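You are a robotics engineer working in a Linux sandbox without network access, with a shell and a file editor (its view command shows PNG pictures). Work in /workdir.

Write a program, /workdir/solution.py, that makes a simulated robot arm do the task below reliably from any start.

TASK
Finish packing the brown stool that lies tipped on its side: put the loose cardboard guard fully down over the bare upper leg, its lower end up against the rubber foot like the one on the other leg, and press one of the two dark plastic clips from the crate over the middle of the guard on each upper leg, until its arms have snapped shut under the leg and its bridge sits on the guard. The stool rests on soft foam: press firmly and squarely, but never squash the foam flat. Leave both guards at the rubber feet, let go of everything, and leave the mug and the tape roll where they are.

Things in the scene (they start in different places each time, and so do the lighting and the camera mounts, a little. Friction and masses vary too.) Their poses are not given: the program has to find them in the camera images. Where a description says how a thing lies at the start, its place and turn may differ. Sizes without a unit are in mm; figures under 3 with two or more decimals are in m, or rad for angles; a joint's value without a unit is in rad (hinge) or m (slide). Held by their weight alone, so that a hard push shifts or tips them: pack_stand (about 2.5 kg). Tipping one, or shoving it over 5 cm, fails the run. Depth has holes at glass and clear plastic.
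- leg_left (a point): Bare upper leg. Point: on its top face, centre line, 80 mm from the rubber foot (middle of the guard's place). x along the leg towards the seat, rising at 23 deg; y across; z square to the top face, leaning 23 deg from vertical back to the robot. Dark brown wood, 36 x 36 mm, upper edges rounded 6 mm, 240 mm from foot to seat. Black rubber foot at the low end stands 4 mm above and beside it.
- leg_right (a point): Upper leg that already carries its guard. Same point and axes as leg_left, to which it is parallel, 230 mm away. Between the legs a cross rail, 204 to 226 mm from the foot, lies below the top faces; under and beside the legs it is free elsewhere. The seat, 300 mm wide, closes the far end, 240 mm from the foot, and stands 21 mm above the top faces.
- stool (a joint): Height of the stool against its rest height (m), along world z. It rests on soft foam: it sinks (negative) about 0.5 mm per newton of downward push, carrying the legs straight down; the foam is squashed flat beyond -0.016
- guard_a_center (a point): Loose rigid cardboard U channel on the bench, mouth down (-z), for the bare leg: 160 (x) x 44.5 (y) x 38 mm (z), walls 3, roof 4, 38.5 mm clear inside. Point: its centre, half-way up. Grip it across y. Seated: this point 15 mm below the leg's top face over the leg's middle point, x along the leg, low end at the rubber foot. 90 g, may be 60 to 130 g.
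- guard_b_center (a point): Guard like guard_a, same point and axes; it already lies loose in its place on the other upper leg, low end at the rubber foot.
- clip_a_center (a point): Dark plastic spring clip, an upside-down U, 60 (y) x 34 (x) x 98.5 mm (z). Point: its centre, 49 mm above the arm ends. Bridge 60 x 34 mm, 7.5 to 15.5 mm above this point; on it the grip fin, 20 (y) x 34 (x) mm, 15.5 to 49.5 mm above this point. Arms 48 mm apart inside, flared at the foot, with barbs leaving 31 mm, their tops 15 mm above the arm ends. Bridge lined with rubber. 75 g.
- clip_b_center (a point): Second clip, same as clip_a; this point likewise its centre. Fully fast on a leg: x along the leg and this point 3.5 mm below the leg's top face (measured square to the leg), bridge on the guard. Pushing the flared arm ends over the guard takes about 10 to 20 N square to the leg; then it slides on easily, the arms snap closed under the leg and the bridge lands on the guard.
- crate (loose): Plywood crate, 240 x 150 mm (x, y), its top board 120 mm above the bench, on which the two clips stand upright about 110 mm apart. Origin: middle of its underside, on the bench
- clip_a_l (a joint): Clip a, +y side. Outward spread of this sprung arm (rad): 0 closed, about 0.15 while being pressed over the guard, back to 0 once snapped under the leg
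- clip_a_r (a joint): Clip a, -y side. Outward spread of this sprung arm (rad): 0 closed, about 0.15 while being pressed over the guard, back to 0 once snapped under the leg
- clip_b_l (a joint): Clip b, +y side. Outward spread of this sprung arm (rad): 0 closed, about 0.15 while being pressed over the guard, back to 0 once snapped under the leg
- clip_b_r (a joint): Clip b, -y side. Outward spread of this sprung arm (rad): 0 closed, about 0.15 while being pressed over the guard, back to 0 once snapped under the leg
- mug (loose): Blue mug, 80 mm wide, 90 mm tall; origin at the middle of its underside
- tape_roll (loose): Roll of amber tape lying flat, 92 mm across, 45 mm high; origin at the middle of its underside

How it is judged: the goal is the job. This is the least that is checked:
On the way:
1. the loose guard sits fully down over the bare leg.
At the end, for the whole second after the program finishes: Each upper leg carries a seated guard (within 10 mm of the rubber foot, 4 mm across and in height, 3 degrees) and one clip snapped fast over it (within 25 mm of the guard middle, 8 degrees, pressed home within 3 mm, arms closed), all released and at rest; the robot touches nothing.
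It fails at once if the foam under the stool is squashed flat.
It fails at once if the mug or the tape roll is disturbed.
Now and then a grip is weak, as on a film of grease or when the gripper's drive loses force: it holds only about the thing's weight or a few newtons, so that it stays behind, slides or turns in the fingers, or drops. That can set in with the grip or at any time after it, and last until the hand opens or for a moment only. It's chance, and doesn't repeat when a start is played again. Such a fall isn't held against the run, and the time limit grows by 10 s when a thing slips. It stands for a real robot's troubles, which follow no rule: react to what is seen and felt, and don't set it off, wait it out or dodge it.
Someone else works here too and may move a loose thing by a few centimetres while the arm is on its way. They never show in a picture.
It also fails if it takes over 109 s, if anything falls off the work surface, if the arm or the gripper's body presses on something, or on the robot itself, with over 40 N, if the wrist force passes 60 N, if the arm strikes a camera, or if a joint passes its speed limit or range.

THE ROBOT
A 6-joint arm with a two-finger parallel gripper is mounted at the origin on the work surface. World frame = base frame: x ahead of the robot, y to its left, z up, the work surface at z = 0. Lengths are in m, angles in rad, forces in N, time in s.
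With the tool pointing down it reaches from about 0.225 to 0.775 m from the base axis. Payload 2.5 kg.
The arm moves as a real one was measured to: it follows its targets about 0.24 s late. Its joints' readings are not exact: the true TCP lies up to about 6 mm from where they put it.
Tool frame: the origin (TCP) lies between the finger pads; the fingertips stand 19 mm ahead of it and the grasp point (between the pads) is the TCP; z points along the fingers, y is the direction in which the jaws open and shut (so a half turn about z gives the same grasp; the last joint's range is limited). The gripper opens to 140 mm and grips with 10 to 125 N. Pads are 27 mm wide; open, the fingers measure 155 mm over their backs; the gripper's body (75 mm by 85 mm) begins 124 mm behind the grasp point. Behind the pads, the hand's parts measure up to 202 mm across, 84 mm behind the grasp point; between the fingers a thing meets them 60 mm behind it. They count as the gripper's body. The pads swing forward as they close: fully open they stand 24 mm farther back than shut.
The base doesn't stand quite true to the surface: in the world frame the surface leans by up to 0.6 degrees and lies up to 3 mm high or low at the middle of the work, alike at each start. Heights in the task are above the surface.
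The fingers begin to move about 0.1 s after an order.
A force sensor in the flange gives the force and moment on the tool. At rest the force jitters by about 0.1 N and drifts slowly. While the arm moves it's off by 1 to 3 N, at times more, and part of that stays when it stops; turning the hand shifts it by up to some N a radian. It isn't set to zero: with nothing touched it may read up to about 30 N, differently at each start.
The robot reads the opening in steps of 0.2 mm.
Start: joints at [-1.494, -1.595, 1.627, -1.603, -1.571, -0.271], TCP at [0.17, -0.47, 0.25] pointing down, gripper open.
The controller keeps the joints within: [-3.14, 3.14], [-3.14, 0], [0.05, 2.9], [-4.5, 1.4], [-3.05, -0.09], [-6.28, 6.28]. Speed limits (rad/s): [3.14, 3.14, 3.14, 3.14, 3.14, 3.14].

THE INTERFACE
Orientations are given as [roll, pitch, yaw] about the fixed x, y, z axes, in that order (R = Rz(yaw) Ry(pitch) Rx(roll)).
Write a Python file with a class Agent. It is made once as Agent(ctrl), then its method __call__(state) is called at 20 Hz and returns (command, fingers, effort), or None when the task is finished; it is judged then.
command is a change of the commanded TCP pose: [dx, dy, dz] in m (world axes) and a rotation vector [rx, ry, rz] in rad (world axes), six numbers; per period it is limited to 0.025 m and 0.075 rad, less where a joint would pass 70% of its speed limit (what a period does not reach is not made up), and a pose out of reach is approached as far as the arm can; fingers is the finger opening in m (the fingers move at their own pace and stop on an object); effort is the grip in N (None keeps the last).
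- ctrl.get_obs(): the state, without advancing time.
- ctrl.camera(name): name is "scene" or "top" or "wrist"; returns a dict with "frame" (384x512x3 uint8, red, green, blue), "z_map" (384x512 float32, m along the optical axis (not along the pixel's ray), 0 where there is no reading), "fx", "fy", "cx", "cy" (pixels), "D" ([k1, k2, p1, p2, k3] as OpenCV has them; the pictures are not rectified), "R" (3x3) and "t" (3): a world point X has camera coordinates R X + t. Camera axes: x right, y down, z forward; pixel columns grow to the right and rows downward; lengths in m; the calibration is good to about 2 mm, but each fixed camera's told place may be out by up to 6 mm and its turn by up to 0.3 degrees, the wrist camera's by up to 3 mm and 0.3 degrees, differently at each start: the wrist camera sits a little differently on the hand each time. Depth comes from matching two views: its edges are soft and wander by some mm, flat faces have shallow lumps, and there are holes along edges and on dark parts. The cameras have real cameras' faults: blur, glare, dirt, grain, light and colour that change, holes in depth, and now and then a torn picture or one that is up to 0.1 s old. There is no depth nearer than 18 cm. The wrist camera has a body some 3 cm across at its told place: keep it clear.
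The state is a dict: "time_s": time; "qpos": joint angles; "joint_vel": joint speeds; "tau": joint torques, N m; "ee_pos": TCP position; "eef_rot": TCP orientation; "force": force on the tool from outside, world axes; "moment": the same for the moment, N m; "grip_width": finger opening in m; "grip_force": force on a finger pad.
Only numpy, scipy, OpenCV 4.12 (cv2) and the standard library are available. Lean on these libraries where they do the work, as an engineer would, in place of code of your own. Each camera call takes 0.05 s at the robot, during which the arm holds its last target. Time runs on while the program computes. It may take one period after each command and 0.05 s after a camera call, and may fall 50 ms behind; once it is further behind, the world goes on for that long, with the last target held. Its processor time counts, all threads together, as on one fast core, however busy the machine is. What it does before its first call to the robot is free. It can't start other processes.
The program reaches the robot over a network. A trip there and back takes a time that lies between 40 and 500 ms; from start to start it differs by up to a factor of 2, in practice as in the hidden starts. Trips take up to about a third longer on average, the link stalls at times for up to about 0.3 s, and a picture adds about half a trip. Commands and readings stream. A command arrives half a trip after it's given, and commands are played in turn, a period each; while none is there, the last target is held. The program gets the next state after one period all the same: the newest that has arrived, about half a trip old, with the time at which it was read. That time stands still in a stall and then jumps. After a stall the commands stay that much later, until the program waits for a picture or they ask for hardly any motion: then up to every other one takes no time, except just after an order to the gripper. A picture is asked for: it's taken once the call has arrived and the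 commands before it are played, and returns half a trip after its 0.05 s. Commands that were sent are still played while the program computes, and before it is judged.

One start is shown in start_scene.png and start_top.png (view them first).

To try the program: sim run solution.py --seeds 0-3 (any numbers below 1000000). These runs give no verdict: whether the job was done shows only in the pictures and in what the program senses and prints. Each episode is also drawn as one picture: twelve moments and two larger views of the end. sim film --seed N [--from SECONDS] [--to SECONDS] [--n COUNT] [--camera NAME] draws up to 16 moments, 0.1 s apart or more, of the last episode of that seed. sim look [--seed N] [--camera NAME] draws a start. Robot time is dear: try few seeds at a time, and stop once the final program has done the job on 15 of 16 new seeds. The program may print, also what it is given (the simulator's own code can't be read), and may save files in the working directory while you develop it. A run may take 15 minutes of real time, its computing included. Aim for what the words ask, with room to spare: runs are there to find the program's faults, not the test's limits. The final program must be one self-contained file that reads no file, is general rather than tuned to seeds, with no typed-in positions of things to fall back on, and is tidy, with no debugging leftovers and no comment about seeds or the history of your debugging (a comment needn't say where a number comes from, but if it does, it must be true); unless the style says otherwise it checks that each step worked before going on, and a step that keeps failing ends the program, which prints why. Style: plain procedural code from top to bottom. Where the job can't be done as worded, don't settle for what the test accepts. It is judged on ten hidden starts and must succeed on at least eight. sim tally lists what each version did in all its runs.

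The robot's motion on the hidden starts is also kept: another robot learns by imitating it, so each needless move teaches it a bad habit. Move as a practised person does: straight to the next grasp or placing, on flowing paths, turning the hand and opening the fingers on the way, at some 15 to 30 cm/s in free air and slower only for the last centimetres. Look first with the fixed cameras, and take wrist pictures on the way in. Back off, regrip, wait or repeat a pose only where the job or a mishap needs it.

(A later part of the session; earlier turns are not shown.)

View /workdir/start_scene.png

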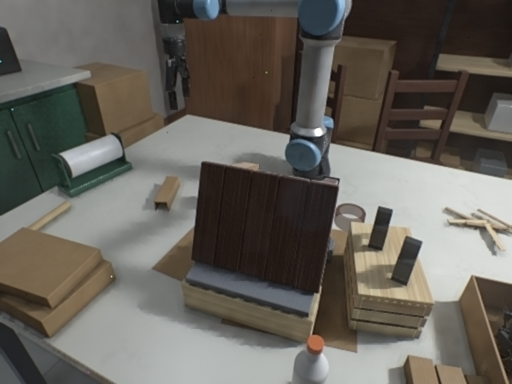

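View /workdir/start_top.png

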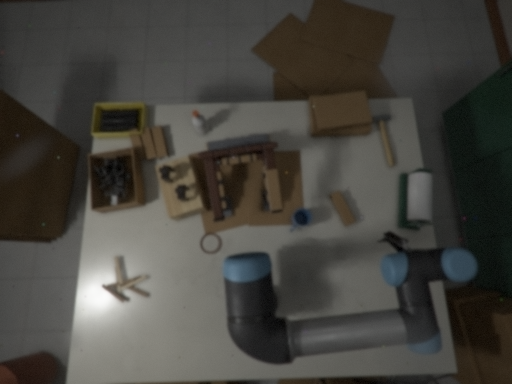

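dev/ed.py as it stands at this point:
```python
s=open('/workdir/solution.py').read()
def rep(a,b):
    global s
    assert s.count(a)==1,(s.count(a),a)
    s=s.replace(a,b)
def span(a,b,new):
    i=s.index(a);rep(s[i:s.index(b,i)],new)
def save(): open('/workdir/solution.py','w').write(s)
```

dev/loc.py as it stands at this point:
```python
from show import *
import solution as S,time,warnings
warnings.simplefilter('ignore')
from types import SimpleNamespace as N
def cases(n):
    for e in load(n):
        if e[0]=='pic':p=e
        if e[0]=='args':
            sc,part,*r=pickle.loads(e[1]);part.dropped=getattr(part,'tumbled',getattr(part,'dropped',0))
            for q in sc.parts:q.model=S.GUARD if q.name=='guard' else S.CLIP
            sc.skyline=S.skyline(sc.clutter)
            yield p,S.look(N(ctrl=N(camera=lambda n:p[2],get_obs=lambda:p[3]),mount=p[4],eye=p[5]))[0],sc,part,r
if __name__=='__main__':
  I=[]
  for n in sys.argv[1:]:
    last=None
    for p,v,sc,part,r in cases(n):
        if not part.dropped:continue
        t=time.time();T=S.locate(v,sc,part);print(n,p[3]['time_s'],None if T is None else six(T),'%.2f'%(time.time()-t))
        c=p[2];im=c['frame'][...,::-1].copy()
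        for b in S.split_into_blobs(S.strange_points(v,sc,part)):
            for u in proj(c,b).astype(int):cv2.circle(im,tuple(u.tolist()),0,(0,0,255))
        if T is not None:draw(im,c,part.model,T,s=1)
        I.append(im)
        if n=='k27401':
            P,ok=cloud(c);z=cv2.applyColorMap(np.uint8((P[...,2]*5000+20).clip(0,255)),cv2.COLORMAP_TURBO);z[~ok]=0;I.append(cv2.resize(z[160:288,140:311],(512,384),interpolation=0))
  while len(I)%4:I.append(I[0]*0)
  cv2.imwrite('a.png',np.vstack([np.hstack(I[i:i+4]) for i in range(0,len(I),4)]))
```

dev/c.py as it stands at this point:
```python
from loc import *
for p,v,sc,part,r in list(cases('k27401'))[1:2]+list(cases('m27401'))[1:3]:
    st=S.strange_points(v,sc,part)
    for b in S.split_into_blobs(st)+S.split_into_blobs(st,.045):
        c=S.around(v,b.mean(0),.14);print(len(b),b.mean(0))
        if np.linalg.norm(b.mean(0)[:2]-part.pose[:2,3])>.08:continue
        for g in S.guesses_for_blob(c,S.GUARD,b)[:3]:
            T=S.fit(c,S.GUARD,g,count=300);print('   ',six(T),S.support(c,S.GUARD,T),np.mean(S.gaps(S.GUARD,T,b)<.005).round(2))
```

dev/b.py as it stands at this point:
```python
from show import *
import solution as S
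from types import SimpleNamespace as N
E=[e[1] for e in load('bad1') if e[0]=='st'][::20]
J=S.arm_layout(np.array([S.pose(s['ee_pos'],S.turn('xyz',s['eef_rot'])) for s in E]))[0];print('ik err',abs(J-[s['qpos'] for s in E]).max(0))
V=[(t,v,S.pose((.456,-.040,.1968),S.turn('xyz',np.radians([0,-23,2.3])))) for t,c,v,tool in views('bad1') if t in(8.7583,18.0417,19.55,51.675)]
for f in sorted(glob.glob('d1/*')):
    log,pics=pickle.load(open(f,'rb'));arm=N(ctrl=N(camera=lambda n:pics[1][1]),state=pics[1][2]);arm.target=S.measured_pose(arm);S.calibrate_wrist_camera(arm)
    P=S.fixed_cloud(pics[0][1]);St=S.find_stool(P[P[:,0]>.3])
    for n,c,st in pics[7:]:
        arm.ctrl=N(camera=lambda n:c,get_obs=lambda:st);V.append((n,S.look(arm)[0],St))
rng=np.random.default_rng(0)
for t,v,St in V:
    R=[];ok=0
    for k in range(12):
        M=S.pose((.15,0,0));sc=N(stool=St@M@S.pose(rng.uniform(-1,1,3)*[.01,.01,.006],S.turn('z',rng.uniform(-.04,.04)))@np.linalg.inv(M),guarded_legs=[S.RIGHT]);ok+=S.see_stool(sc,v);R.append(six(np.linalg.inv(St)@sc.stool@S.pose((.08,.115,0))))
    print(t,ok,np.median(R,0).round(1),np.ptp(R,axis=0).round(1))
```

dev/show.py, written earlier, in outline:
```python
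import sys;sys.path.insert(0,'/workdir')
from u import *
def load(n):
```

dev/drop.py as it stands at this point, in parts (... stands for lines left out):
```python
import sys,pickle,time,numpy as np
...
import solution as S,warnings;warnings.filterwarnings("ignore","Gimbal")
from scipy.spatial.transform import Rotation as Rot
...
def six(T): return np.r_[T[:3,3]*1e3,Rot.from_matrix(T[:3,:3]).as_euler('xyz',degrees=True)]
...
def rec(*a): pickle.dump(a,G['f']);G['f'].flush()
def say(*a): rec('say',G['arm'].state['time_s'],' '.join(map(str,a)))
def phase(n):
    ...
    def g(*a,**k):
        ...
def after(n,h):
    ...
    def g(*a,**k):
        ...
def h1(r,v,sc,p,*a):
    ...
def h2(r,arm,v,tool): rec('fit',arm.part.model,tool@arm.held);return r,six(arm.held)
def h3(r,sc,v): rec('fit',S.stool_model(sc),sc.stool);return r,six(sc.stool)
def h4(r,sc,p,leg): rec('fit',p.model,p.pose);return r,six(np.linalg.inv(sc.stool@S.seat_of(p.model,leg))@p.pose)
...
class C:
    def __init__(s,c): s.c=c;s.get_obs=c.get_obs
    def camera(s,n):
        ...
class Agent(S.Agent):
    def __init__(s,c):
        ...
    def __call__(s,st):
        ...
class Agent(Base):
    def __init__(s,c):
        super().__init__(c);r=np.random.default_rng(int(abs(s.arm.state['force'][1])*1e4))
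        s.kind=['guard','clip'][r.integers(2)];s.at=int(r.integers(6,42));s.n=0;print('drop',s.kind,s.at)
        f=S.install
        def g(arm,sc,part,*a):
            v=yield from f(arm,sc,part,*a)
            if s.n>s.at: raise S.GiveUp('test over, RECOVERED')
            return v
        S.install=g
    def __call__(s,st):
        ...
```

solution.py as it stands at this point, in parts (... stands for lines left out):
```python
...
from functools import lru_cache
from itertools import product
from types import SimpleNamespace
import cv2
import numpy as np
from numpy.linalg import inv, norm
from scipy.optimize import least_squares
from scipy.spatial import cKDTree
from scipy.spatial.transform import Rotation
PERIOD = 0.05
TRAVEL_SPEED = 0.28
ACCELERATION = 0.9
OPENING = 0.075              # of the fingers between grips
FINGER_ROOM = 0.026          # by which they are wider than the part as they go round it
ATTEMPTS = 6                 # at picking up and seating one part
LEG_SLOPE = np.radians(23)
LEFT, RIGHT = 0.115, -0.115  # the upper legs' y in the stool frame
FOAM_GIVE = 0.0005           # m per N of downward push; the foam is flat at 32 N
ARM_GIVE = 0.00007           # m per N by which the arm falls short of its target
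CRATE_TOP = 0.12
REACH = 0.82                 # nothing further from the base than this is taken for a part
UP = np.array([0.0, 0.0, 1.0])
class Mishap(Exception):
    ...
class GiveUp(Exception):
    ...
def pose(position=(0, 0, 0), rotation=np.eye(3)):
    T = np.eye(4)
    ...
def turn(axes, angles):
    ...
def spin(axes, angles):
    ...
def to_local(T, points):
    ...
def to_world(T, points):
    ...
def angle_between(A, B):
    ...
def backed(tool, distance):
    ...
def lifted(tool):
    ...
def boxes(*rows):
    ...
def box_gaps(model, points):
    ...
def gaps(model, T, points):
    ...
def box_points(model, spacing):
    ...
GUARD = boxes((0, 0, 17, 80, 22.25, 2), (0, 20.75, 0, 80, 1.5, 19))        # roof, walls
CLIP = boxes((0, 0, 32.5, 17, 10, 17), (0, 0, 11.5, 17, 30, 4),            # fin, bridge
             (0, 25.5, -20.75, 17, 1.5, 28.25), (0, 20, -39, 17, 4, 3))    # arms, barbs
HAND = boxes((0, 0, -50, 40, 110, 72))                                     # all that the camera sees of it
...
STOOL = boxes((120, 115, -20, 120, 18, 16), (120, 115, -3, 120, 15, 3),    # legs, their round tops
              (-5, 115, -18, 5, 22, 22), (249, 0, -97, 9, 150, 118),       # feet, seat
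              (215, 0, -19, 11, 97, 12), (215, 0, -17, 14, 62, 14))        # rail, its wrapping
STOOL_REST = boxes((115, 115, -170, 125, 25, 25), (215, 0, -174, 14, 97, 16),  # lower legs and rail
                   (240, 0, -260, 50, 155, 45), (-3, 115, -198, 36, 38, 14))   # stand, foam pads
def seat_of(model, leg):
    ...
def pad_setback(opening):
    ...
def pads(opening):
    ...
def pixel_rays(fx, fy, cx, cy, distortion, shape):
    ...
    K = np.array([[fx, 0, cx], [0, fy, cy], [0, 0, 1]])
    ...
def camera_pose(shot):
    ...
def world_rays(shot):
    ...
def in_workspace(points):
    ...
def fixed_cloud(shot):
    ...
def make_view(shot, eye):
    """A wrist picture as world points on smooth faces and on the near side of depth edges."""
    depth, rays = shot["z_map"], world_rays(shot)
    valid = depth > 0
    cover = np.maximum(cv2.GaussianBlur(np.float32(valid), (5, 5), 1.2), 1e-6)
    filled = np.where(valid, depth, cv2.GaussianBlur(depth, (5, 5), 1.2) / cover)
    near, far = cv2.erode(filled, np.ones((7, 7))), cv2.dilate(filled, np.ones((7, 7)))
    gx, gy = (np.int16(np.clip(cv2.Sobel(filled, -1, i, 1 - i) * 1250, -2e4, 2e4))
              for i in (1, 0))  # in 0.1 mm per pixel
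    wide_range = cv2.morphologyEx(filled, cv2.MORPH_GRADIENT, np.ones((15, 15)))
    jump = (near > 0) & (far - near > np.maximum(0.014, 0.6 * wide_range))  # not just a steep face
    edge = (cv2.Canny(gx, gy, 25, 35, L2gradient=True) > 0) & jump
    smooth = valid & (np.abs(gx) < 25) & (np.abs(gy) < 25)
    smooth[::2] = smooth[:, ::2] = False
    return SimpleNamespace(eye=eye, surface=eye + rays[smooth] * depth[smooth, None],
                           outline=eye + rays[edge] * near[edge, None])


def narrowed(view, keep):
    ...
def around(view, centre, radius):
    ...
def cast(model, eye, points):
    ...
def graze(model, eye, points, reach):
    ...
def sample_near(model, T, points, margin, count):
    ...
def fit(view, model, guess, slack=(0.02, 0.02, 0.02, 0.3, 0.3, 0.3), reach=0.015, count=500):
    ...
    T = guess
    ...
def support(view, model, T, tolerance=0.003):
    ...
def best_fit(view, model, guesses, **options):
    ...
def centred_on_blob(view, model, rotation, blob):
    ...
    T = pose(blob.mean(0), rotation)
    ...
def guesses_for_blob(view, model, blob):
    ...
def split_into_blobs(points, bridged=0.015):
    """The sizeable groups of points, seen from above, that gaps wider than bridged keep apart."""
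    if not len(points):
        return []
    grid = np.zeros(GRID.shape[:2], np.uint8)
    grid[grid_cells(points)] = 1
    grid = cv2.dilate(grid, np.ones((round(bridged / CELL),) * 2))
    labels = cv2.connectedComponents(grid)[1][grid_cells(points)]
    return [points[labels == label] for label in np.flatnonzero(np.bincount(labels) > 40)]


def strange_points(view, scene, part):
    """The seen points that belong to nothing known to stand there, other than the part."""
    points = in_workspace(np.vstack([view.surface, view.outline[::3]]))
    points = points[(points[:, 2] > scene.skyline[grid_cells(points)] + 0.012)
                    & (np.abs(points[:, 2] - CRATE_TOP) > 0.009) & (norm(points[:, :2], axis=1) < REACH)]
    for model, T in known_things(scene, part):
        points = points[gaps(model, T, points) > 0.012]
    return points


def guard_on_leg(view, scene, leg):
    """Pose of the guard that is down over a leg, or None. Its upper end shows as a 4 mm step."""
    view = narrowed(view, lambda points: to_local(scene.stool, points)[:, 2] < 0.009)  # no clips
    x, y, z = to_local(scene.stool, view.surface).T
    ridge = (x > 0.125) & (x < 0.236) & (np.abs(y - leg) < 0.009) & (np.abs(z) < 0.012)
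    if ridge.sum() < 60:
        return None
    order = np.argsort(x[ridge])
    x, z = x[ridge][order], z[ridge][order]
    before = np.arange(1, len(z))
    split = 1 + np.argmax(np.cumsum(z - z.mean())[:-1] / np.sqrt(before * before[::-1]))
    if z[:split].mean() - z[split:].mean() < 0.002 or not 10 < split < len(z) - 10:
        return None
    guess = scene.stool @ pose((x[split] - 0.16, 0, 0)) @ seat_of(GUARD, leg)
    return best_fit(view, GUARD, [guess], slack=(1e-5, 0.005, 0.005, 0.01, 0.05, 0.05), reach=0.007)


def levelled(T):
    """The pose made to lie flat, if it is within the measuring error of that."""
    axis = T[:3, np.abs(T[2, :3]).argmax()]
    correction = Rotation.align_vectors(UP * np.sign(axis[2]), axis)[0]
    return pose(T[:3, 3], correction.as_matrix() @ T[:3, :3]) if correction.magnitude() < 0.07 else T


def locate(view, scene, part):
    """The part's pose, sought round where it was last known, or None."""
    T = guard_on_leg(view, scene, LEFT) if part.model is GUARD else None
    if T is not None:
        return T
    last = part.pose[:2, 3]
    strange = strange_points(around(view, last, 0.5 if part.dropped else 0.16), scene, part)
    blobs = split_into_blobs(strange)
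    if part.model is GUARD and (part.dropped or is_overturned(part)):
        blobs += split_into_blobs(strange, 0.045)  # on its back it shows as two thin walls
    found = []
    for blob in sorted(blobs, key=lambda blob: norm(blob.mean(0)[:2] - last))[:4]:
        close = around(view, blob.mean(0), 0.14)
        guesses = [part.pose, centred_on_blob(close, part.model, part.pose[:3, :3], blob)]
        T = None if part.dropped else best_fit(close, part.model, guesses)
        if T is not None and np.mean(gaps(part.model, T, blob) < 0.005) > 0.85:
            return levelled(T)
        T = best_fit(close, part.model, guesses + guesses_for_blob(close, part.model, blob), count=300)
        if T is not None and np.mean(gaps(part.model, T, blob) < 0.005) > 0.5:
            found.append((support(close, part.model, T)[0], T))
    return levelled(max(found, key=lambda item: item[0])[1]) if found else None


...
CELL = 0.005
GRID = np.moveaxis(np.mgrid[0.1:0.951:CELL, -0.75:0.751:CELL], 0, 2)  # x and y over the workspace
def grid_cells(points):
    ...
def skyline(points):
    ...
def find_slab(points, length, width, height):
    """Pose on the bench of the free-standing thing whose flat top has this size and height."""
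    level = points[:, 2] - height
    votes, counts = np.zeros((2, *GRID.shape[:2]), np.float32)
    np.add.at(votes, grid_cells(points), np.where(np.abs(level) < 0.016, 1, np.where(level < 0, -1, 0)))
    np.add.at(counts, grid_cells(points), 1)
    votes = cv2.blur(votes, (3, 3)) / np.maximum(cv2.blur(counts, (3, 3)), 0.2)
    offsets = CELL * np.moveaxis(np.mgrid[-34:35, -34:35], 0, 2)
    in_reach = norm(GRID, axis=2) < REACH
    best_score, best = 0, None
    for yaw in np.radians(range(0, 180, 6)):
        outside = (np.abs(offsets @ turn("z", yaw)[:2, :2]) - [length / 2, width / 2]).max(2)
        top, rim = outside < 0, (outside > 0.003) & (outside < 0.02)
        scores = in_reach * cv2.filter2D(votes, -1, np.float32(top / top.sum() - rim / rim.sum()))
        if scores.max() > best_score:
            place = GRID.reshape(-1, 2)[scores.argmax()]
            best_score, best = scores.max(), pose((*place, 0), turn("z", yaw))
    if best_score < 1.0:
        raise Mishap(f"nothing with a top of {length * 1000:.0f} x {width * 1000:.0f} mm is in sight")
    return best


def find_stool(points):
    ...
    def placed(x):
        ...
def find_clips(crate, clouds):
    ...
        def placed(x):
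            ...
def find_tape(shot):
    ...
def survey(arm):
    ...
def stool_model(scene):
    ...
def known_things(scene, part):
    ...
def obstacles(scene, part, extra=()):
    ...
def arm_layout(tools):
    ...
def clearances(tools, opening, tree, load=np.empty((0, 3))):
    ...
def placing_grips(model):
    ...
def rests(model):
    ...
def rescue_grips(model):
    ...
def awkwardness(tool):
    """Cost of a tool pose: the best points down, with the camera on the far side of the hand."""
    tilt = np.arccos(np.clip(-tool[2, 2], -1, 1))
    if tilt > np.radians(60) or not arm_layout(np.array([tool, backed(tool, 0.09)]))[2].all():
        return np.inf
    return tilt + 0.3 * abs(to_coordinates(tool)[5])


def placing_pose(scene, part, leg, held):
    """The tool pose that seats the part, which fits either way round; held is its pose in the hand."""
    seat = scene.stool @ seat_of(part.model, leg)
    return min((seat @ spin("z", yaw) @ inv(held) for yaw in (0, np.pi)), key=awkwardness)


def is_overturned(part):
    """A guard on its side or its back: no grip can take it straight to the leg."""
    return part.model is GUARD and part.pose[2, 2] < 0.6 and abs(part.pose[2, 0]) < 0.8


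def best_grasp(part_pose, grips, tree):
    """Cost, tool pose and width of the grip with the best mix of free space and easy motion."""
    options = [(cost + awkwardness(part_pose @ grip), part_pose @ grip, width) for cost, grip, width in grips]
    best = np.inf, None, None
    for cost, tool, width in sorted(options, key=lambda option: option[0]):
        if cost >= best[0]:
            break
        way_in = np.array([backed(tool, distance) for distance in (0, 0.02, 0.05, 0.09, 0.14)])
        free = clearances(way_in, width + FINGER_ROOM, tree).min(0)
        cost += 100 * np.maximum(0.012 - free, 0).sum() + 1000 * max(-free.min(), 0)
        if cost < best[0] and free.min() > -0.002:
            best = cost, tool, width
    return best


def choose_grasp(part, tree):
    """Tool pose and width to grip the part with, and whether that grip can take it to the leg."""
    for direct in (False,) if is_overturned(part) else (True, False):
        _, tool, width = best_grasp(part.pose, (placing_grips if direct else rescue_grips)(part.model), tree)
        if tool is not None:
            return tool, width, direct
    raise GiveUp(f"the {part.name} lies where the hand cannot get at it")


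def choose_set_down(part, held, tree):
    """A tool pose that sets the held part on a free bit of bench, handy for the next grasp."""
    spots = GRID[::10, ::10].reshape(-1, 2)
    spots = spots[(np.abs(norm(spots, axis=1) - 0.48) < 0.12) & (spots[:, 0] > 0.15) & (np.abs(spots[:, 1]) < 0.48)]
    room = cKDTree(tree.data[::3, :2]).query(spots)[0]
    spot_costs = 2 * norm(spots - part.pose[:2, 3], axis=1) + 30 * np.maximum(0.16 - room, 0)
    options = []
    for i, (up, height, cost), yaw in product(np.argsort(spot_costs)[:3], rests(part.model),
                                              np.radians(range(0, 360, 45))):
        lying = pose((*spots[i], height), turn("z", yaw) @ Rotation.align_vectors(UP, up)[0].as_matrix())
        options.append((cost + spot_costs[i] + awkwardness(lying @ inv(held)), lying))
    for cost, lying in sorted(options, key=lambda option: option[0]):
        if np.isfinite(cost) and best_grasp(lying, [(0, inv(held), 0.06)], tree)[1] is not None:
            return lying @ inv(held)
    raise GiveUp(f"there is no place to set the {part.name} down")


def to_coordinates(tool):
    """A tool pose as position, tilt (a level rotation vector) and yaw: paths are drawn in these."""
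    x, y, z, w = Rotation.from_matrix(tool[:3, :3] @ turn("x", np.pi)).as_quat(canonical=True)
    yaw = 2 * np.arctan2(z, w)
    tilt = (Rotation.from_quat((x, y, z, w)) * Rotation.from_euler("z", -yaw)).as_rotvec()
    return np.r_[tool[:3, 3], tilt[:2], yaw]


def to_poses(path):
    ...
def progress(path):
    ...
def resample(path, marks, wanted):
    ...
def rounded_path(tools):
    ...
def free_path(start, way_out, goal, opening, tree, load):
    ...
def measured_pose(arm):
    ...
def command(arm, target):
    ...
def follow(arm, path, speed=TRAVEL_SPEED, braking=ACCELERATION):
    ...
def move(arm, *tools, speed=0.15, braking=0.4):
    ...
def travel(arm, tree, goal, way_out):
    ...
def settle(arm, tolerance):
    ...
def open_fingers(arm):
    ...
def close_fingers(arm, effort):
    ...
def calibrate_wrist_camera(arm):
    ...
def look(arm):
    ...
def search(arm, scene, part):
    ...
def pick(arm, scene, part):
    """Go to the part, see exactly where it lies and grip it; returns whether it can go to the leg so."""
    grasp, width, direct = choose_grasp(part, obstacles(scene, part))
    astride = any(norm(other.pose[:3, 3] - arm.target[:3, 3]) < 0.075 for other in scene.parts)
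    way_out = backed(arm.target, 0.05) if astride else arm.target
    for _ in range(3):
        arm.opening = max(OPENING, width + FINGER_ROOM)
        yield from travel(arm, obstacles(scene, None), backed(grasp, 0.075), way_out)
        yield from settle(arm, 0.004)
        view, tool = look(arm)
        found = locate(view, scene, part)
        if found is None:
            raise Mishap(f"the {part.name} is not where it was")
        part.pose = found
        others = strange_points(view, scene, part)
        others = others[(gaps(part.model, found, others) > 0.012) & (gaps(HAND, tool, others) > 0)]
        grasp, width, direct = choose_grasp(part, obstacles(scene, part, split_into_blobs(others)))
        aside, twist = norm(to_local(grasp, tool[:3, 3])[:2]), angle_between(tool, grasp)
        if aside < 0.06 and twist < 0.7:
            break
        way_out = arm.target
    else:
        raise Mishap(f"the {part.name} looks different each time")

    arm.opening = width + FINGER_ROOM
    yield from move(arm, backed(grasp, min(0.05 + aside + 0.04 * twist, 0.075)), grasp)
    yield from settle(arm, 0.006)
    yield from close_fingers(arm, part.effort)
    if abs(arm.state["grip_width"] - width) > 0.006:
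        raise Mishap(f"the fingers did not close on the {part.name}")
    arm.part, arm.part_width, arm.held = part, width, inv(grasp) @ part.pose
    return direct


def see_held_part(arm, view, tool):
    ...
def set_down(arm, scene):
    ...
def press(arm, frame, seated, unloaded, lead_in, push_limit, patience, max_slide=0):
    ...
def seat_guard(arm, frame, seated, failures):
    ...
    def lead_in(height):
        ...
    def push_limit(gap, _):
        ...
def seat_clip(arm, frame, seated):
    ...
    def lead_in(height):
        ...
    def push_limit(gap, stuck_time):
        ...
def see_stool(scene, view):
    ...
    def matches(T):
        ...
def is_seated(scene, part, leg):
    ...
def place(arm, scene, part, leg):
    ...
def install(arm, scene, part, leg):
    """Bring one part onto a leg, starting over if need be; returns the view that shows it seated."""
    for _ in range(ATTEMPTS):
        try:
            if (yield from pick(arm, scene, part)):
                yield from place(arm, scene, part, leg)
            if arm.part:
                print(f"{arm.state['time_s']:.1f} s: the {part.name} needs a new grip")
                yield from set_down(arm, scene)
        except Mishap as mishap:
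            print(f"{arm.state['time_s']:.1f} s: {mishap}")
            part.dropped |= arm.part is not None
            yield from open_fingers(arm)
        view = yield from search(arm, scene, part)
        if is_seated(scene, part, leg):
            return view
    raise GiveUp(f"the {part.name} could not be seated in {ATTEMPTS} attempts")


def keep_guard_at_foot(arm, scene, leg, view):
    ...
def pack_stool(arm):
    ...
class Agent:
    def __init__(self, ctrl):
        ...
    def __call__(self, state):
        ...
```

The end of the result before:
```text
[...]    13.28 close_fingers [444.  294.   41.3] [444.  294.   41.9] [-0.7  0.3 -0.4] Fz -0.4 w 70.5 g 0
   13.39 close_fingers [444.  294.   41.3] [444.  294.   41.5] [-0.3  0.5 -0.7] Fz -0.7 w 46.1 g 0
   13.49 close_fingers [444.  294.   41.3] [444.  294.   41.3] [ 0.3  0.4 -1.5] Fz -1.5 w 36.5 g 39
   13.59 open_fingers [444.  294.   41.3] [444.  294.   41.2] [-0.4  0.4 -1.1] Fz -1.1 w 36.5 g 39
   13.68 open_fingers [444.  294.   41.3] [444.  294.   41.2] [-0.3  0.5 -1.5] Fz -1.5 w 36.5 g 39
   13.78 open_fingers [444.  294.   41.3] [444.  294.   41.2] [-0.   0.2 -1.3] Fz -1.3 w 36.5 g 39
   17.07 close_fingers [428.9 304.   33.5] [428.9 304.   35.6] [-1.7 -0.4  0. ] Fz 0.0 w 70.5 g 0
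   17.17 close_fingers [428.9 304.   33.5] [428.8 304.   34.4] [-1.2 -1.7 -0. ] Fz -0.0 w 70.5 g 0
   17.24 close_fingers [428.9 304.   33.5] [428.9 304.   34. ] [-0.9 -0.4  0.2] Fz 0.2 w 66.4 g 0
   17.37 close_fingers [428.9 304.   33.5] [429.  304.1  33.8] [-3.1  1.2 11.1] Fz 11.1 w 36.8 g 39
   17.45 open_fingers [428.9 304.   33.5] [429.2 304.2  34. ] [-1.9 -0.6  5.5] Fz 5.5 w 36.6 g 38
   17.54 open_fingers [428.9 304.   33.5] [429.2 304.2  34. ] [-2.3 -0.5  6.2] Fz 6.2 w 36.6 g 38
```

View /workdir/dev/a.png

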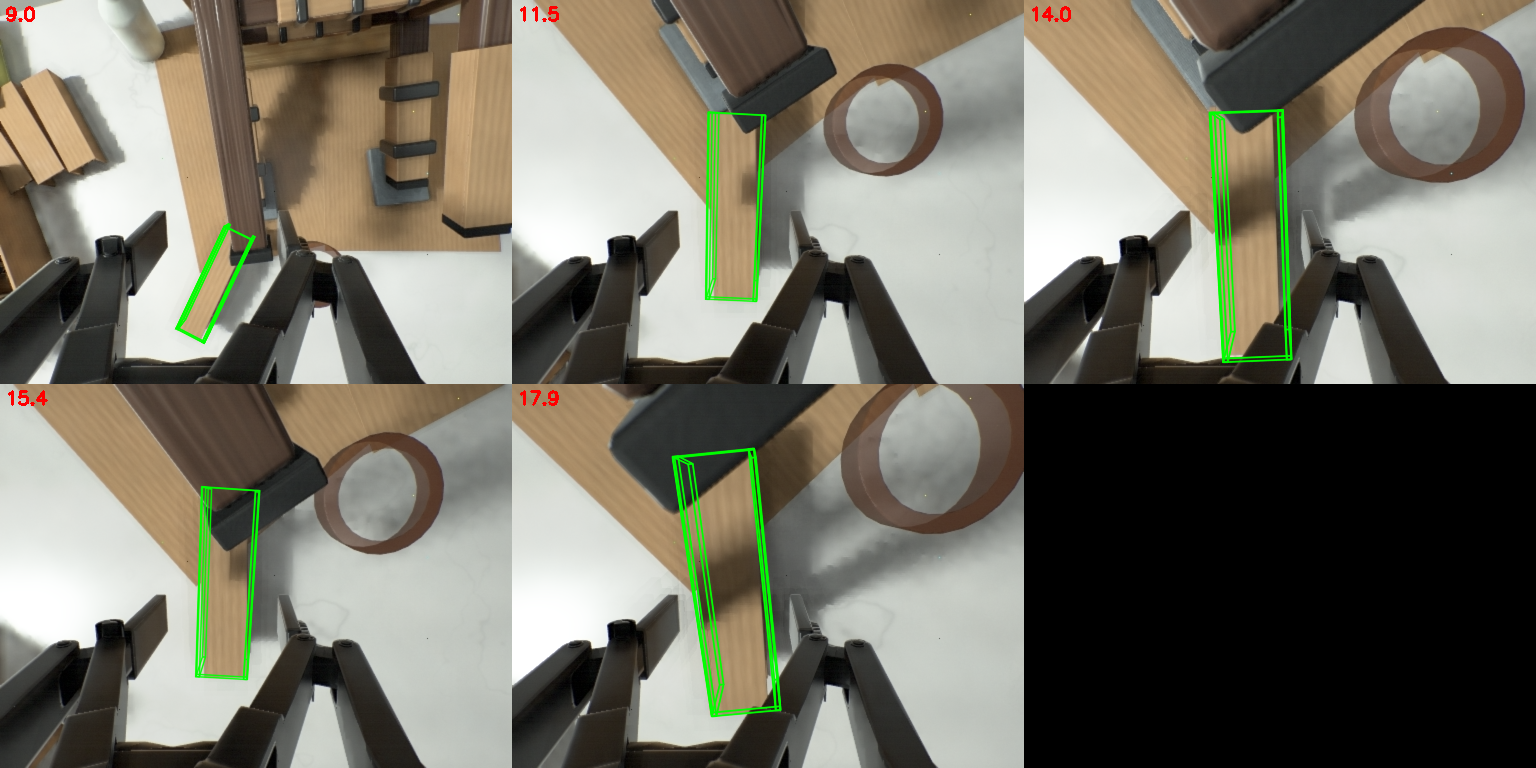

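```bash
cd /workdir/dev; python3 - <<'E'
from ed import *
rep('''        points = points[gaps(model, T, points) > 0.012]
    return points
''','''        points = points[gaps(model, T, points) > 0.012]
    return points[cKDTree(points).query(points, k=[5])[0][:, 0] < 0.008]  # no strays
''')
rep('view.outline[::3]]','view.outline[::2]]')
span('def levelled','def locate','''def resolved(view, model, T):
    """The pose with the guard's near-alike sides told apart, and level if it nearly is."""
    if model is GUARD:
        rolls = [fit(view, model, T @ spin("x", quarter * np.pi / 2)) for quarter in range(4)]
        T = max(rolls, key=lambda roll: support(view, model, roll)[0])
    axis = T[:3, np.abs(T[2, :3]).argmax()]
    correction = Rotation.align_vectors(UP * np.sign(axis[2]), axis)[0]
    return pose(T[:3, 3], correction.as_matrix() @ T[:3, :3]) if correction.magnitude() < 0.07 else T


''')
rep('            return levelled(T)','            return resolved(close, part.model, T)')
rep('''found.append((support(close, part.model, T)[0], T))
    return levelled(max(found, key=lambda item: item[0])[1]) if found else None''','''T = resolved(close, part.model, T)
            found.append((np.sum(gaps(part.model, T, strange) < 0.005), T))
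    return max(found, key=lambda item: item[0])[1] if found else None''')
span('def choose_grasp','def choose_set_down','''def choose_grasp(part, tree):
    """Tool pose and width to grip the part with, and whether that grip can take it to the leg."""
    for grips in (placing_grips, rescue_grips):
        _, tool, width = best_grasp(part.pose, grips(part.model), tree)
        if tool is not None:
            return tool, width, grips is placing_grips
    raise GiveUp(f"the {part.name} lies where the hand cannot get at it")


''')
span('def is_overturned','def best_grasp','')
rep('(part.dropped or is_overturned(part))','(part.dropped or part.pose[2, 2] < 0.6)')
span('    for cost, lying in sorted(options','def to_coordinates','''    options.sort(key=lambda option: option[0])
    for next_grips in (list(placing_grips(part.model)), [g for g in rescue_grips(part.model) if g[0] < 3]):
        for cost, lying in options:
            if (np.isfinite(cost) and np.isfinite(best_grasp(lying, [(0, inv(held), 0.06)], tree)[0])
                    and best_grasp(lying, next_grips, tree)[0] < 9):
                return lying @ inv(held)
    raise Mishap(f"there is no good way to set the {part.name} down")


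''')
rep('close_fingers(arm, part.effort)','close_fingers(arm, part.effort if direct else 45)')
save()
E
python3 loc.py k27401 m27401 k6872 k86989; cat > c.py <<'E'
from loc import *
p,v,sc,part,r=list(cases('k27401'))[1]
inv=np.linalg.inv
for part in sc.parts[:2]:
  tr=S.obstacles(sc,part);old=part.pose
  for up,h,_ in S.rests(part.model)[1::2]:
    for xy,yaw in[((.4,.33),0),((.4,.33),1.6),((.55,.35),3.1),((.55,.35),-1.6),((.42,.02),.8),((.55,.02),2.4)]:
        part.pose=S.pose((*xy,h),S.turn('z',yaw)@Rot.align_vectors(S.UP,up)[0].as_matrix());o=[];t=time.time()
        try:
            for k in range(4):
                g,w,d=S.choose_grasp(part,tr);held=inv(g)@part.pose
                if d: o.append('place %.1f %.1f tilt %.0f'%(*[S.awkwardness(S.placing_pose(sc,part,l,held)) for l in(S.LEFT,S.RIGHT)],np.degrees(np.arccos(-g[2,2]))));break
                part.pose=S.choose_set_down(part,held,tr)@held;o.append((part.pose[:3,3].round(2),part.pose[2,:3].round()))
        except Exception as e:o.append(repr(e))
        print(part.name,up,xy,yaw,o,'%.1f'%(time.time()-t))
  part.pose=old
E
python3 c.py | sed 's/array//g'
```

```text
k27401 9.2167 None 0.68
m27401 9.3167 [446.09 290.19  30.15  90.17   6.49 139.74] 0.73
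k6872 9.7417 None 0.57
k6872 11.6 None 0.27
k6872 13.6333 [438.28 382.48  17.68   0.     0.   -18.97] 0.40
k86989 9.8667 [479.44 271.45  19.11   0.     0.     6.37] 0.71
guard [1. 0. 0.] (0.4, 0.33) 0 ['place inf 0.5 tilt 40'] 0.0
guard [1. 0. 0.] (0.4, 0.33) 1.6 ['place 1.0 1.0 tilt 60'] 0.0
guard [1. 0. 0.] (0.55, 0.35) 3.1 [(([0.35, 0.35, 0.08]), ([1., 0., 0.])), 'place 1.0 1.0 tilt 60'] 0.1
guard [1. 0. 0.] (0.55, 0.35) -1.6 ['place inf 1.4 tilt 40'] 0.0
guard [1. 0. 0.] (0.42, 0.02) 0.8 ['place inf 0.5 tilt 40'] 0.0
guard [1. 0. 0.] (0.55, 0.02) 2.4 ["GiveUp('the guard lies where the hand cannot get at it')"] 0.1
guard [0. 1. 0.] (0.4, 0.33) 0 [(([0.35, 0.35, 0.08]), ([ 1., -0.,  0.])), 'place 0.2 0.2 tilt 60'] 0.1
guard [0. 1. 0.] (0.4, 0.33) 1.6 [(([0.35, 0.35, 0.08]), ([-1., -0.,  0.])), 'place 1.0 1.0 tilt 60'] 0.1
guard [0. 1. 0.] (0.55, 0.35) 3.1 [(([0.35, 0.35, 0.08]), ([ 1., -0.,  0.])), 'place 1.0 1.0 tilt 60'] 0.1
guard [0. 1. 0.] (0.55, 0.35) -1.6 [(([0.35, 0.35, 0.02]), ([0., 1., 0.])), (([0.35, 0.35, 0.08]), ([-1., -0.,  0.])), 'place 1.0 1.0 tilt 60'] 0.2
guard [0. 1. 0.] (0.42, 0.02) 0.8 [(([0.3 , 0.2 , 0.02]), ([-0.,  1.,  0.])), (([0.3 , 0.2 , 0.08]), ([-1.,  0.,  0.])), 'place 0.2 0.2 tilt 60'] 0.2
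guard [0. 1. 0.] (0.55, 0.02) 2.4 [(([0.3 , 0.2 , 0.08]), ([ 1., -0.,  0.])), 'place 1.0 1.0 tilt 60'] 0.1
guard [-0. -0. -1.] (0.4, 0.33) 0 [(([0.35, 0.35, 0.08]), ([-1.,  0.,  0.])), 'place 1.0 1.0 tilt 60'] 0.1
guard [-0. -0. -1.] (0.4, 0.33) 1.6 [(([0.35, 0.35, 0.08]), ([1., 0., 0.])), 'place 1.0 1.0 tilt 60'] 0.1
guard [-0. -0. -1.] (0.55, 0.35) 3.1 [(([0.35, 0.35, 0.08]), ([-1., -0.,  0.])), 'place 0.2 0.2 tilt 60'] 0.1
guard [-0. -0. -1.] (0.55, 0.35) -1.6 [(([0.35, 0.35, 0.02]), ([ 0.,  0., -1.])), (([0.35, 0.35, 0.08]), ([1., 0., 0.])), 'place 1.0 1.0 tilt 60'] 0.3
guard [-0. -0. -1.] (0.42, 0.02) 0.8 [(([0.3 , 0.2 , 0.02]), ([ 0., -0., -1.])), (([0.3 , 0.2 , 0.08]), ([1., 0., 0.])), 'place 0.2 0.2 tilt 60'] 0.2
guard [-0. -0. -1.] (0.55, 0.02) 2.4 [(([0.3 , 0.2 , 0.08]), ([-1., -0.,  0.])), 'place 0.2 0.2 tilt 60'] 0.1
clip [1. 0. 0.] (0.4, 0.33) 0 ['place inf 0.5 tilt 40'] 0.0
clip [1. 0. 0.] (0.4, 0.33) 1.6 ['place inf 1.4 tilt 40'] 0.0
clip [1. 0. 0.] (0.55, 0.35) 3.1 [(([0.2 , 0.4 , 0.02]), ([ 1., -0.,  0.])), 'place inf 1.4 tilt 40'] 0.1
clip [1. 0. 0.] (0.55, 0.35) -1.6 [(([0.2 , 0.4 , 0.05]), ([0., 0., 1.])), 'place 0.5 0.5 tilt 0'] 0.1
clip [1. 0. 0.] (0.42, 0.02) 0.8 [(([ 0.2 , -0.35,  0.02]), ([1., 0., 0.])), 'place 0.2 0.2 tilt 60'] 0.1
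clip [1. 0. 0.] (0.55, 0.02) 2.4 ["GiveUp('the clip lies where the hand cannot get at it')"] 0.0
clip [0. 1. 0.] (0.4, 0.33) 0 ['place 1.4 1.4 tilt 40'] 0.0
clip [0. 1. 0.] (0.4, 0.33) 1.6 ['place 1.4 1.4 tilt 40'] 0.0
clip [0. 1. 0.] (0.55, 0.35) 3.1 [(([0.2 , 0.4 , 0.05]), ([0., 0., 1.])), 'place 0.5 0.5 tilt 0'] 0.1
clip [0. 1. 0.] (0.55, 0.35) -1.6 ['place 1.0 1.0 tilt 60'] 0.0
clip [0. 1. 0.] (0.42, 0.02) 0.8 ['place 1.4 1.4 tilt 40'] 0.0
clip [0. 1. 0.] (0.55, 0.02) 2.4 ["GiveUp('the clip lies where the hand cannot get at it')"] 0.0
```

```bash
cd /workdir/dev; python3 - <<'E'
from ed import *
rep('''    for grips in (placing_grips, rescue_grips):
        _, tool, width = best_grasp(part.pose, grips(part.model), tree)
        if tool is not None:
            return tool, width, grips is placing_grips''','''    for grips in (part.grips, rescue_grips(part.model)):
        _, tool, width = best_grasp(part.pose, grips, tree)
        if tool is not None:
            return tool, width, grips is part.grips''')
rep('(list(placing_grips(part.model)), [g for g in rescue_grips(part.model) if g[0] < 3])','(part.grips, [grip for grip in rescue_grips(part.model) if grip[0] < 3])')
rep('''seated."""
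    for _ in range(ATTEMPTS):''','''seated."""
    part.grips = [(cost + awkwardness(placing_pose(scene, part, leg, inv(grip))), grip, width)
                  for cost, grip, width in placing_grips(part.model)]
    for _ in range(ATTEMPTS):''')
rep('np.radians(60) or','np.radians(62) or')
save()
c=open('c.py').read().replace("old=part.pose","old=part.pose;part.grips=[(c+S.awkwardness(S.placing_pose(sc,part,S.LEFT,inv(g))),g,w) for c,g,w in S.placing_grips(part.model)]");open('c.py','w').write(c)
E
python3 c.py | sed 's/array//g' | grep -e inf -e Give -e Mish; cat > b.py <<'E'
from loc import *
for p,v,sc,part,r in list(cases('k27401'))[1:2]:
    st=S.strange_points(v,sc,part)
    for b in S.split_into_blobs(st,.045):
        c=S.around(v,b.mean(0),.14);print(len(b),b.mean(0),b.min(0),b.max(0))
        if np.linalg.norm(b.mean(0)[:2]-part.pose[:2,3])>.08:continue
        for g in S.guesses_for_blob(c,S.GUARD,b)+[S.pose((*b.mean(0)[:2],.019),S.turn('ZX',(2.52,3.14)))]:
            T=S.fit(c,S.GUARD,g,count=300);h=S.cast(S.GUARD,S.to_local(T,c.eye),S.to_local(T,c.surface))[2];print('   ',six(g),six(T),S.support(c,S.GUARD,T),np.mean(S.gaps(S.GUARD,T,b)<.005).round(2),len(h),(h<-.003).sum(),(h>.003).sum())
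E
python3 b.py
```

```text
guard [1. 0. 0.] (0.55, 0.02) 2.4 ["GiveUp('the guard lies where the hand cannot get at it')"] 0.1
clip [1. 0. 0.] (0.55, 0.02) 2.4 ["GiveUp('the clip lies where the hand cannot get at it')"] 0.0
clip [0. 1. 0.] (0.55, 0.02) 2.4 ["GiveUp('the clip lies where the hand cannot get at it')"] 0.0
196 [0.4482 0.3227 0.0444] [0.3819 0.2242 0.0312] [0.506  0.3857 0.3596]
    [446.68 336.88  26.26 144.62 -63.81 -79.35] [435.46 382.21 -20.94 145.96 -35.15 -71.64] (np.int64(-46), np.False_) 0.03 382 67 230
    [ 446.09  337.8    25.99 -155.38  -63.81  -79.35] [ 442.68  346.53   16.05 -150.21  -72.44  -75.27] (np.int64(-28), np.False_) 0.14 86 45 6
    [447.37 339.7   29.91 174.62 -63.81 -79.35] [434.85 368.87 -13.73 165.69 -37.44 -61.53] (np.int64(-113), np.False_) 0.13 355 100 183
    [450.27 315.    23.59 -67.46 -90.     0.  ] [451.76 316.43  12.85   5.59 -79.53 -56.63] (np.int64(-10), np.False_) 0.14 78 34 6
    [443.16 335.25  17.13 112.54 -90.     0.  ] [436.47 340.88  10.77 -21.47 -59.67 141.84] (np.int64(-473), np.False_) 0.21 382 265 90
    [447.95 325.14   9.24  -5.38 -63.81 -79.35] [444.69 359.96 -17.33  -2.48  -4.94 -93.62] (np.int64(133), np.False_) 0.0 383 80 10
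    [442.83 327.29  14.68 -35.38 -63.81 -79.35] [448.23 325.85  14.68 -56.3  -75.83 -69.38] (np.int64(2), np.False_) 0.19 64 37 2
    [445.09 329.23  20.59 -65.38 -63.81 -79.35] [ 428.15  335.43  -19.09 -110.72  -53.62  -28.61] (np.int64(-158), np.False_) 0.25 303 119 134
    [448.2  322.7   19.   179.91   0.   144.39] [461.38 319.91  19.14 179.62   0.8  144.28] (np.int64(708), np.True_) 0.95 449 4 1
146 [0.6684 0.4465 0.0389] [0.651  0.415  0.0302] [0.6857 0.4847 0.0415]
```

```bash
cd /workdir/dev; python3 - <<'E'
from ed import *
rep('''    jump = (near > 0) & (far - near > np.maximum(0.014, 0.6 * wide_range))  # not just a steep face
    edge = (cv2.Canny(gx, gy, 25, 35, L2gradient=True) > 0) & jump
''','''    jump = far - near > np.maximum(0.014, 0.6 * wide_range)  # not just a steep face
    clear_of_holes = cv2.erode(filled, np.ones((11, 11))) > 0
    edge = (cv2.Canny(gx, gy, 25, 35, L2gradient=True) > 0) & jump & clear_of_holes
''')
rep('''    return [points[labels == label] for label in np.flatnonzero(np.bincount(labels) > 40)]
''','''    blobs = [points[labels == label] for label in np.flatnonzero(np.bincount(labels) > 40)]
    return [blob[np.abs(blob[:, 2] - np.sort(blob[:, 2])[len(blob) // 2]) < 0.1] for blob in blobs]
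''')
save()
d=open('drop.py').read().replace('integers(6,42)','integers(14,34)');open('drop.py','w').write(d)
E
python3 loc.py k27401 m27401 k110061 k63238; cd ..; sim run dev/drop.py --seeds 18-25 | grep -v -e 'weak False' -e drawn
```

```text
k27401 9.2167 None 0.55
m27401 9.3167 [445.99 290.07  30.15  90.63   6.51 139.74] 0.68
k110061 37.0583 [493.44 -52.8   14.64 109.24 -90.     0.  ] 0.20
k110061 39.075 [492.84 -52.15  15.23 110.97 -90.     0.  ] 0.18
k110061 41.2417 [492.54 -53.19  14.45 108.91 -90.     0.  ] 0.22
k63238 22.9583 None 0.16
k63238 25.0083 [ 524.08 -364.93  172.94    0.      0.     62.88] 0.29
seed 18: ran (26.34 s, 2.07 s of it while the program computed)
  peaks (forces smoothed over 0.04 s; joint_speed as a share of its limit): {'wrist_N': 6.03, 'joint_speed': 0.3}; upsets: ['guard_a was moved 35 mm at 4.8 s']
  printed:
    log 43035
    drop guard 20
       weak True 9.2667 travel 0.0 [509.7 384.2 194.9]
    9.6 s: the guard slipped out of the fingers
    Stopped: test over, RECOVERED
seed 19: ran (22.95 s, 1.93 s of it while the program computed)
  peaks (forces smoothed over 0.04 s; joint_speed as a share of its limit): {'wrist_N': 8.02, 'joint_speed': 0.4}
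  printed:
    log 59305
    drop guard 14
       weak True 8.4833 travel 0.0 [504.  260.9 157.1]
    8.8 s: the guard slipped out of the fingers
    Stopped: test over, RECOVERED
seed 20: ran (21.07 s, 1.69 s of it while the program computed)
  peaks (forces smoothed over 0.04 s; joint_speed as a share of its limit): {'wrist_N': 8.21, 'joint_speed': 0.23}; upsets: ['guard_a was moved 26 mm at 2.1 s']
  printed:
    log 15623
    drop guard 14
       weak True 6.4167 travel 0.0 [ 422.6 -293.7  156. ]
    6.7 s: the guard slipped out of the fingers
    Stopped: test over, RECOVERED
seed 21: ran (25.37 s, 1.66 s of it while the program computed)
  peaks (forces smoothed over 0.04 s; joint_speed as a share of its limit): {'wrist_N': 7.61, 'joint_speed': 0.25}
  printed:
    log 27323
    drop guard 29
       weak True 7.8417 travel 0.0 [ 562.7 -357.3  347.8]
    8.1 s: the guard slipped out of the fingers
    Stopped: test over, RECOVERED
seed 22: ran (16.88 s, 2.66 s of it while the program computed)
  peaks (forces smoothed over 0.04 s; joint_speed as a share of its limit): {'wrist_N': 5.94, 'joint_speed': 0.38}
  printed:
    log 52631
    drop guard 24
       weak True 8.9 travel 0.0 [541.3 207.7 272.1]
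    9.2 s: the guard slipped out of the fingers
    Stopped: the guard lies where the hand cannot get at it
seed 23: ran (58.96 s, 2.92 s of it while the program computed)
  peaks (forces smoothed over 0.04 s; joint_speed as a share of its limit): {'wrist_N': 15.5, 'joint_speed': 0.43}; upsets: ['guard_a was moved 27 mm at 4.5 s']
  printed:
    log 37083
    drop clip 22
       weak True 8.3917 travel 16.6 [555.3 370.6  28.1]
    9.0 s: the guard slipped out of the fingers
       weak True 29.2583 travel 0.0 [ 529.7 -148.7  341.5]
    29.6 s: the clip slipped out of the fingers
    35.8 s: the clip needs a new grip
       weak True 36.4167 travel 26.1 [ 674.5 -265.6   41.4]
    Stopped: test over, RECOVERED
seed 24: ran (33.27 s, 1.69 s of it while the program computed)
  peaks (forces smoothed over 0.04 s; joint_speed as a share of its limit): {'wrist_N': 15.72, 'joint_speed': 0.49}; upsets: ['guard_a was moved 35 mm at 2.5 s']
  printed:
    log 12918
    drop clip 27
       weak True 18.6417 travel 13.3 [399.  227.2 208.6]
    18.9 s: the clip slipped out of the fingers
    Stopped: test over, RECOVERED
seed 25: ran (24.57 s, 2.39 s of it while the program computed)
  peaks (forces smoothed over 0.04 s; joint_speed as a share of its limit): {'wrist_N': 8.96, 'joint_speed': 0.28}
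  printed:
    log 43024
    drop guard 14
    nothing with a top of 240 x 150 mm is in sight
       weak True 6.6833 travel 18.8 [ 380.4 -274.6  144.8]
    7.0 s: the guard slipped out of the fingers
    Stopped: test over, RECOVERED
8 run
```

```bash
cd /workdir/dev; python3 b.py | cut -c1-170; cat > d.py <<'E'
from show import *
import solution as S,os,inspect
src=inspect.getsource(S.find_slab).replace('if best_score < 1.0','if 0').replace('return best','return best_score,best');exec(src,S.__dict__)
for n in sorted(os.listdir('log')):
    if not n[0].isdigit():continue
    P=[e for e in load(n) if e[0]=='pic'];a,b=S.fixed_cloud(P[0][2]),S.fixed_cloud(P[1][2])
    print(n,'%.2f %.2f'%(S.find_slab(a,.24,.15,.12)[0],S.find_slab(np.vstack([a,b[::4]]),.16,.0445,.038)[0]),end=' | ')
P=[e for e in load('43024') if e[0]=='pic' and e[1]=='top']
cv2.imwrite('b.png',np.vstack([np.hstack([e[2]['frame'][:376,:,::-1],*[x[:376] for x in ortho(e[2],x1=.952)]]) for e in P]))
E
python3 d.py; python3 show.py 52631 sp 9 20 | cut -c1-140
```

View /workdir/dev/a.png

View /workdir/dev/b.png

```text
194 [0.4478 0.3254 0.0362] [0.3819 0.2639 0.0312] [0.506  0.3857 0.0383]
    [441.86 329.83  12.15 143.62 -90.     0.  ] [ 440.4   325.44    3.96 -168.42  -84.52  -49.26] (np.int64(-2), np.False_) 0.19 104 40 15
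    [ 447.64  321.93   11.02 -126.38  -90.      0.  ] [446.18 324.9    9.22 -60.65 -79.45 -68.4 ] (np.int64(-5), np.False_) 0.18 80 44 2
    [450.12 320.74  15.02 -36.38 -90.     0.  ] [446.45 318.52   2.28  18.01 -81.41 -47.61] (np.int64(-16), np.False_) 0.13 108 44 15
    [449.77 328.93  10.78  53.62 -90.     0.  ] [447.23 329.85  16.18  85.   -78.96 -29.55] (np.int64(-85), np.False_) 0.24 87 63 6
    [447.82 327.72  16.12 -90.     0.   143.62] [447.67 320.41 -18.88 -94.85   1.52 151.2 ] (np.int64(345), np.False_) 0.0 400 12 19
    [447.36 327.82  17.84 -87.84   0.83 138.02] [459.71 319.99  -0.01 -90.46  18.82 141.22] (np.int64(-483), np.False_) 0.2 441 313 37
    [447.97 327.43  17.64  90.     0.   143.62] [447.34 322.4  -17.9   90.59   0.83 144.06] (np.int64(288), np.False_) 0.0 429 29 54
    [446.91 327.88  19.17  92.16   0.83 138.02] [447.41 327.38 -18.19  89.99   1.02 138.03] (np.int64(305), np.False_) 0.0 431 35 21
    [447.82 325.44  19.   179.91   0.   144.39] [ 461.25  319.8    19.39 -179.41    0.7   144.26] (np.int64(675), np.True_) 0.97 447 4 1
146 [0.6684 0.4465 0.0389] [0.651  0.415  0.0302] [0.6857 0.4847 0.0415]
10860 1.29 1.49 | 110061 1.25 1.43 | 12918 1.31 1.73 | 14808 1.26 1.71 | 15623 1.34 1.69 | 21898 1.22 1.55 | 27323 1.13 1.46 | 27401 1.22 1.44 | 37083 1.23 1.37 | 3908 1.19 1.56 | 3952 1.33 1.65 | 43024 0.99 1.61 | 43035 1.44 1.42 | 46356 1.28 1.50 | 48115 1.17 1.50 | 51925 1.25 1.53 | 52631 1.20 1.54 | 55308 1.24 1.74 | 59305 1.27 1.49 | 63238 1.23 1.46 | 66725 1.19 1.64 | 6872 1.17 1.50 | 86989 1.45 1.60 | 9179 1.22 1.53 | 10.32 guard_on_leg None cpu 0.00
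10.32 locate None cpu 0.66
12.64 guard_on_leg None cpu 0.00
12.64 locate None cpu 0.65
14.83 guard_on_leg None cpu 0.00
14.83 locate (([525.8, 188.9, -13.9,  0. ,  0. , -19.4]), ([542.8, 217.3, 255.3, -0.9,  4.4, 172. ])) cpu 0.56
14.83 is_seated (np.False_, ([-113.5,  95.2, -198.3,  -8.8,  21.3, -23. ])) cpu 0.00
```

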